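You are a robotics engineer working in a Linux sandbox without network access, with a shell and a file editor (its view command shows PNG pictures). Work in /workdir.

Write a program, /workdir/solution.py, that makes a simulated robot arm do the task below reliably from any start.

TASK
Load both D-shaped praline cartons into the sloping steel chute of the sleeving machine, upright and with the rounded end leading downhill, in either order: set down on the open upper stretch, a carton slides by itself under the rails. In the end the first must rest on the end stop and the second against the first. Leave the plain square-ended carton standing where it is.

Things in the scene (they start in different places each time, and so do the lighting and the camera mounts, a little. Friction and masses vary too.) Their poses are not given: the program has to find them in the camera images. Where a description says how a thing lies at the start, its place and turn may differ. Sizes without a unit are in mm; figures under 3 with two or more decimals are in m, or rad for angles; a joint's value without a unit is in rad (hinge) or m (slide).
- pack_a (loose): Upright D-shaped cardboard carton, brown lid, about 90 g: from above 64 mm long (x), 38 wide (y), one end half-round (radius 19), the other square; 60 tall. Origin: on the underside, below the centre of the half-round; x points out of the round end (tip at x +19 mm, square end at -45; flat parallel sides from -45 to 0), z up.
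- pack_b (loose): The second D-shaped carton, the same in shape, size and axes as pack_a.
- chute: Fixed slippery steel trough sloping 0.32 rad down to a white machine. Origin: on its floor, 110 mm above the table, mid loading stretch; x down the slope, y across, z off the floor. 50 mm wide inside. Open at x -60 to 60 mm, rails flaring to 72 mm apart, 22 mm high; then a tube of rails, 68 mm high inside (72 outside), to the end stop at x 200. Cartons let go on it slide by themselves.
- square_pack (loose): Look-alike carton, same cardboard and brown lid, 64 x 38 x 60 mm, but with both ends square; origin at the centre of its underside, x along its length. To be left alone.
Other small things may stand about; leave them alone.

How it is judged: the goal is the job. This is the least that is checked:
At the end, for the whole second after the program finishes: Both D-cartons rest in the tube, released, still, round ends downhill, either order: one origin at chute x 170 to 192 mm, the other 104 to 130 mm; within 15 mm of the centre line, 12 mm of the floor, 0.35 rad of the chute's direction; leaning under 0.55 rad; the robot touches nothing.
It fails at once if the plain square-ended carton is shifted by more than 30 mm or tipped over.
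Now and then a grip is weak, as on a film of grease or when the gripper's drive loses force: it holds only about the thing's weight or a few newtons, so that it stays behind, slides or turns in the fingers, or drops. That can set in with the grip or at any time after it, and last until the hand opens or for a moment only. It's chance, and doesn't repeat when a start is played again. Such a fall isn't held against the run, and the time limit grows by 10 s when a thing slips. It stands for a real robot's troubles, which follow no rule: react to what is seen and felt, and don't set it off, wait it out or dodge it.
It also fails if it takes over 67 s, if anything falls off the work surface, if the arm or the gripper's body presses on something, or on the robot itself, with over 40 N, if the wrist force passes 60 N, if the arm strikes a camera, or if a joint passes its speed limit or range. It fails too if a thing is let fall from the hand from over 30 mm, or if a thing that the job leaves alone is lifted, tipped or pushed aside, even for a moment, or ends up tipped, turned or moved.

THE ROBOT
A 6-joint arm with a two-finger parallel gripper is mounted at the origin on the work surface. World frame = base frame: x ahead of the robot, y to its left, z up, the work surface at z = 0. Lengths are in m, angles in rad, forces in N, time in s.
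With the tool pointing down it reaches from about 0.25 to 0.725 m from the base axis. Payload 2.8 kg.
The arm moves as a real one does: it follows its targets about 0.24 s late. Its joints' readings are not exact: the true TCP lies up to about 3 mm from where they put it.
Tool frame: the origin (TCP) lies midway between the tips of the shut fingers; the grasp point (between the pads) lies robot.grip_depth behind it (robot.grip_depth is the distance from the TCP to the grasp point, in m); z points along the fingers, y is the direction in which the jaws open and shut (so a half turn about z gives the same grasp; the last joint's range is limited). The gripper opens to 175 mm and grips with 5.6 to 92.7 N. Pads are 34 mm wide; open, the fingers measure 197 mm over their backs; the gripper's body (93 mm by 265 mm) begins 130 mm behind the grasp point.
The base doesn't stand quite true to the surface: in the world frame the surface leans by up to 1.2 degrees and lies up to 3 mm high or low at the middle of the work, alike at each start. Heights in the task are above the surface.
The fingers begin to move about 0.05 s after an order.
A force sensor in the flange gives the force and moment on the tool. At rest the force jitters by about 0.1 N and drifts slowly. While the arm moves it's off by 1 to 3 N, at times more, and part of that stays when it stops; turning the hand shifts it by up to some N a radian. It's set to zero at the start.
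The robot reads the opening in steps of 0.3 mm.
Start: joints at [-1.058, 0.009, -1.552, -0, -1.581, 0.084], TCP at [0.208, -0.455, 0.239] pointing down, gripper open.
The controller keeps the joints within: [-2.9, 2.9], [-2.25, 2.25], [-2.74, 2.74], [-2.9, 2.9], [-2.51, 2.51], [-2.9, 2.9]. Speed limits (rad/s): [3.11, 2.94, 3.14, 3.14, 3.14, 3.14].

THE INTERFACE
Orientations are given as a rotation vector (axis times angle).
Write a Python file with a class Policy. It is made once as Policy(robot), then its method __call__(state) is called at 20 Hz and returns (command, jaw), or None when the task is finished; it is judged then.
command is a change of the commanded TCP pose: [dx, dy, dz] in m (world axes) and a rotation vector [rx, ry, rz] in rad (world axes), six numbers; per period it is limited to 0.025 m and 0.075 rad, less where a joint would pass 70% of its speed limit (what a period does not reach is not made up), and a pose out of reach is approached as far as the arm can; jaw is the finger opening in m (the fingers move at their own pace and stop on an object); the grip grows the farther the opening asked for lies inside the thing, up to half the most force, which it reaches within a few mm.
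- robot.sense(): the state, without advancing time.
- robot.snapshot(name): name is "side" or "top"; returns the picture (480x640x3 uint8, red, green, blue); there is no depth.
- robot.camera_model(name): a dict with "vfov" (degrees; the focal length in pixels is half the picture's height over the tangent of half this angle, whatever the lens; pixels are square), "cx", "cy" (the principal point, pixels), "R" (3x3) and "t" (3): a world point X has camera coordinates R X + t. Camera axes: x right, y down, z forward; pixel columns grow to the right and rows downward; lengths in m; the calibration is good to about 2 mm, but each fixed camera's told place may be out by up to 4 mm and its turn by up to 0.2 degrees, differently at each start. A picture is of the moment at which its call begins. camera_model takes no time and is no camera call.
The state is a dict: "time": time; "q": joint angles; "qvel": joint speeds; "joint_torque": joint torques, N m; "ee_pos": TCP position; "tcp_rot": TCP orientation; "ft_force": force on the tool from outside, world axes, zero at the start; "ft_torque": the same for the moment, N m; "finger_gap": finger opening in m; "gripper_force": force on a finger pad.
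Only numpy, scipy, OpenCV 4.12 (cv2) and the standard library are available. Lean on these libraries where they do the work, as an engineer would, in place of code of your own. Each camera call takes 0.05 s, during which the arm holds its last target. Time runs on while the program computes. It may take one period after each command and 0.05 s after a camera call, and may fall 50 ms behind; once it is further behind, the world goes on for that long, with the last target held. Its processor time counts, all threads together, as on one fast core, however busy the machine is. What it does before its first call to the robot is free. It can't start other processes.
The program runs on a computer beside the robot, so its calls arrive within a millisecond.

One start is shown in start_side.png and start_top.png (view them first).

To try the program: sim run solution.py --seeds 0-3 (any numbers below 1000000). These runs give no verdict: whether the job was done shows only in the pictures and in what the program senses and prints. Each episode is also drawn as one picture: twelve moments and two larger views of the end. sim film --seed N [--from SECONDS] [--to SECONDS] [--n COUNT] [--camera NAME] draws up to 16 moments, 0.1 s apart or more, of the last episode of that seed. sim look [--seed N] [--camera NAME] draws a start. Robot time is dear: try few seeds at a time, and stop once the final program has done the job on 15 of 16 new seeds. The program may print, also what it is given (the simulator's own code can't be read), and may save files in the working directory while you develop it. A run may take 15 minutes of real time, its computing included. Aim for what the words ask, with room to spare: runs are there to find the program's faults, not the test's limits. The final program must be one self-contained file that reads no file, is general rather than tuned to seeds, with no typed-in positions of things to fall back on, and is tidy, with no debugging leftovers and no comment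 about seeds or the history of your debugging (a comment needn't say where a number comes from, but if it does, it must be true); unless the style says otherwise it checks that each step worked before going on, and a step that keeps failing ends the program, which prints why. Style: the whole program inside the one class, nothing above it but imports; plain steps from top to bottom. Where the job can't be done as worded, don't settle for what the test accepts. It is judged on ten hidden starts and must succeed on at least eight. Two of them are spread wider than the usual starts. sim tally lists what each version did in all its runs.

View /workdir/start_side.png

View /workdir/start_top.png

```bash
cd /workdir; ls -la; sim --help; sim run --help; sim look --help; sim film --help; nproc; python3 -c "import cv2,scipy;print(cv2.__version__,scipy.__version__)"
```

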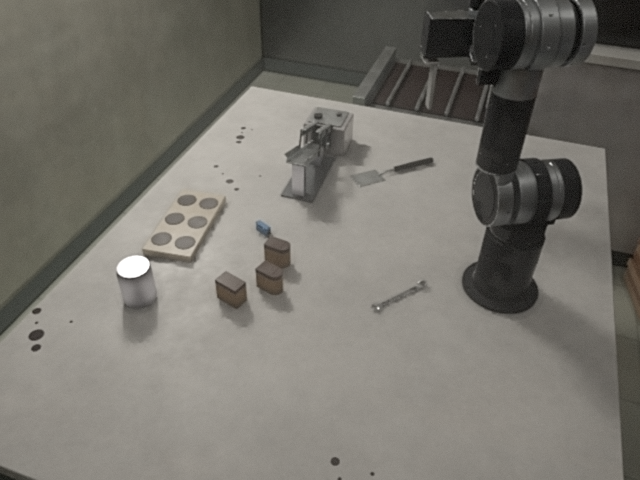

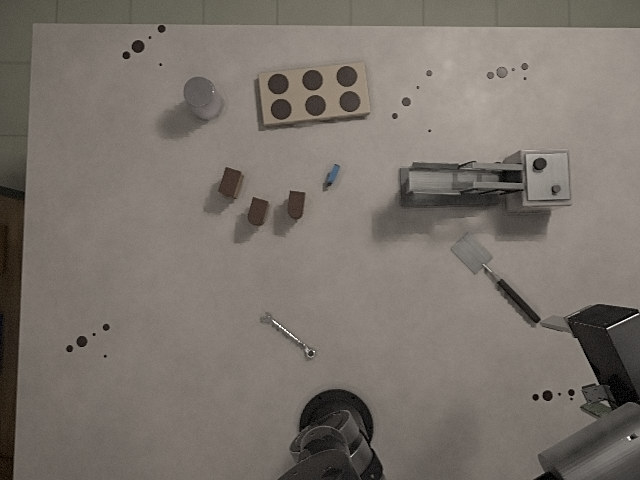

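```text
total 764
drwxr-xr-x  3 agent agent   4096 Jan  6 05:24 .
drwxr-xr-x 23 root  root    4096 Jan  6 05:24 ..
drwxr-xr-x  2 agent agent   4096 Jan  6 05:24 pics
-rw-r--r--  1 agent agent 376178 Jan  1  1970 start_side.png
-rw-r--r--  1 agent agent 391839 Jan  1  1970 start_top.png
usage: sim [-h] {run,look,film,tally} ...

positional arguments:
  {run,look,film,tally}

options:
  -h, --help            show this help message and exit
usage: sim run [-h] [--seeds SEEDS] [--film] program

positional arguments:
  program

options:
  -h, --help     show this help message and exit
  --seeds SEEDS
  --film
usage: sim look [-h] [--seed SEED] [--camera CAMERA]

options:
  -h, --help       show this help message and exit
  --seed SEED
  --camera CAMERA
usage: sim film [-h] [--seed SEED] [--from START] [--to STOP] [--n N]
                [--camera CAMERA]

options:
  -h, --help       show this help message and exit
  --seed SEED
  --from START
  --to STOP
  --n N
  --camera CAMERA
4
4.12.0 1.16.1
```

```bash
cd /workdir; mkdir -p data; cat > grab.py <<'E'
import numpy as np, cv2, pickle, time, os
class Policy:
    def __init__(s, robot):
        s.r=robot
    def __call__(s, st):
        r=s.r
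        d={n:dict(cam=r.camera_model(n),img=[r.snapshot(n) for _ in range(4)]) for n in('top','side')}
        d['st']=st
        k=len(os.listdir('/workdir/data'))
        pickle.dump(d,open('/workdir/data/%d_%d.pk'%(k,os.getpid()),'wb'))
        print(k,os.getpid(),r.grip_depth,d['top']['cam'],d['side']['cam'],st,[a for a in dir(r) if a[0]!='_'])
        return None
E
time sim run grab.py --seeds 0-1; sim look --seed 2; ls pics data
```

```text
seed 0: ran (1.7 s)
  peaks (forces smoothed over 0.04 s; joint_speed as a share of its limit): {'wrist_N': 0.03, 'joint_speed': 0.0}
  printed:
    0 882 0.0115 {'vfov': 52.64315275582839, 'cx': 313.1717663958591, 'cy': 232.59580990539376, 'R': array([[-0.00592403, -0.99991773,  0.01137749],
           [-0.99587554,  0.0048692 , -0.09059909],
           [ 0.09053623, -0.01186728, -0.99582245]]), 't': array([0.05218873, 0.49995347, 1.18483266])} {'vfov': 44.26059346815883, 'cx': 313.3126900129402, 'cy': 230.38142343993078, 'R': array([[-0.93713831, -0.34851462,  0.01758794],
           [-0.23212281,  0.58494758, -0.77714563],
           [ 0.26055859, -0.73237551, -0.62907498]]), 't': array([0.48063833, 0.15239764, 1.44660593])} {'time': 0.0, 'q': array([-1.05841332e+00,  8.92432627e-03, -1.55232048e+00,  1.14595869e-04,
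           -1.58089532e+00,  8.35734556e-02]), 'qvel': array([ 0.00138203, -0.00060637, -0.00183242, -0.00098816, -0.00194161,
            0.00010881]), 'joint_torque': array([ 1.74191558e-01, -3.43278487e+01,  3.13871854e+01, -1.19936974e+00,
           -3.44202746e-02,  1.42419991e-03]), 'ee_pos': array([ 0.20787934, -0.4546538 ,  0.23824099]), 'tcp_rot': array([-2.64292450e+00,  1.69773583e+00,  6.75434377e-04]), 'ft_force': array([0., 0., 0.]), 'ft_torque': array([-3.33708784e-05, -4.69538920e-04,  2.84028976e-04]), 'gripper_force': 0.0, 'finger_gap': 0.174825} ['PlanningError', 'camera_model', 'grip_depth', 'sense', 'snapshot']
seed 1: ran (1.7 s)
  peaks (forces smoothed over 0.04 s; joint_speed as a share of its limit): {'wrist_N': 0.03, 'joint_speed': 0.0}
  printed:
    1 881 0.0115 {'vfov': 52.64315275582839, 'cx': 313.1717663958591, 'cy': 232.59580990539376, 'R': array([[-0.02017209, -0.99976665,  0.00772813],
           [-0.99478845,  0.01929774, -0.10011766],
           [ 0.09994516, -0.00970744, -0.99494559]]), 't': array([0.07176304, 0.49738192, 1.20398875])} {'vfov': 44.26059346815883, 'cx': 313.3126900129402, 'cy': 230.38142343993078, 'R': array([[-0.94686982, -0.32129675, -0.014351  ],
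           [-0.19318989,  0.60387624, -0.77331181],
           [ 0.2571288 , -0.72945314, -0.63386347]]), 't': array([0.48776117, 0.12462124, 1.46826362])} {'time': 0.0, 'q': array([-1.05840095e+00,  8.93565878e-03, -1.55233772e+00,  1.02287221e-04,
           -1.58089183e+00,  8.36061634e-02]), 'qvel': array([-3.33478983e-04,  6.02950682e-04, -1.46652996e-03, -5.89301921e-05,
            2.83212874e-03,  2.27339001e-03]), 'joint_torque': array([ 1.74982946e-01, -3.43326343e+01,  3.13889916e+01, -1.19882777e+00,
           -3.03875397e-02,  3.36288301e-03]), 'ee_pos': array([ 0.20787761, -0.45464837,  0.23822743]), 'tcp_rot': array([-2.64290640e+00,  1.69776241e+00,  7.19310413e-04]), 'ft_force': array([0., 0., 0.]), 'ft_torque': array([0.00544222, 0.00362794, 0.00205069]), 'gripper_force': 0.0, 'finger_gap': 0.174825} ['PlanningError', 'camera_model', 'grip_depth', 'sense', 'snapshot']
2 run
picture: /workdir/pics/look_1.png
data:
0_882.pk
1_881.pk

pics:
look_1.png

real	0m2.497s
user	0m0.021s
sys	0m0.004s
```

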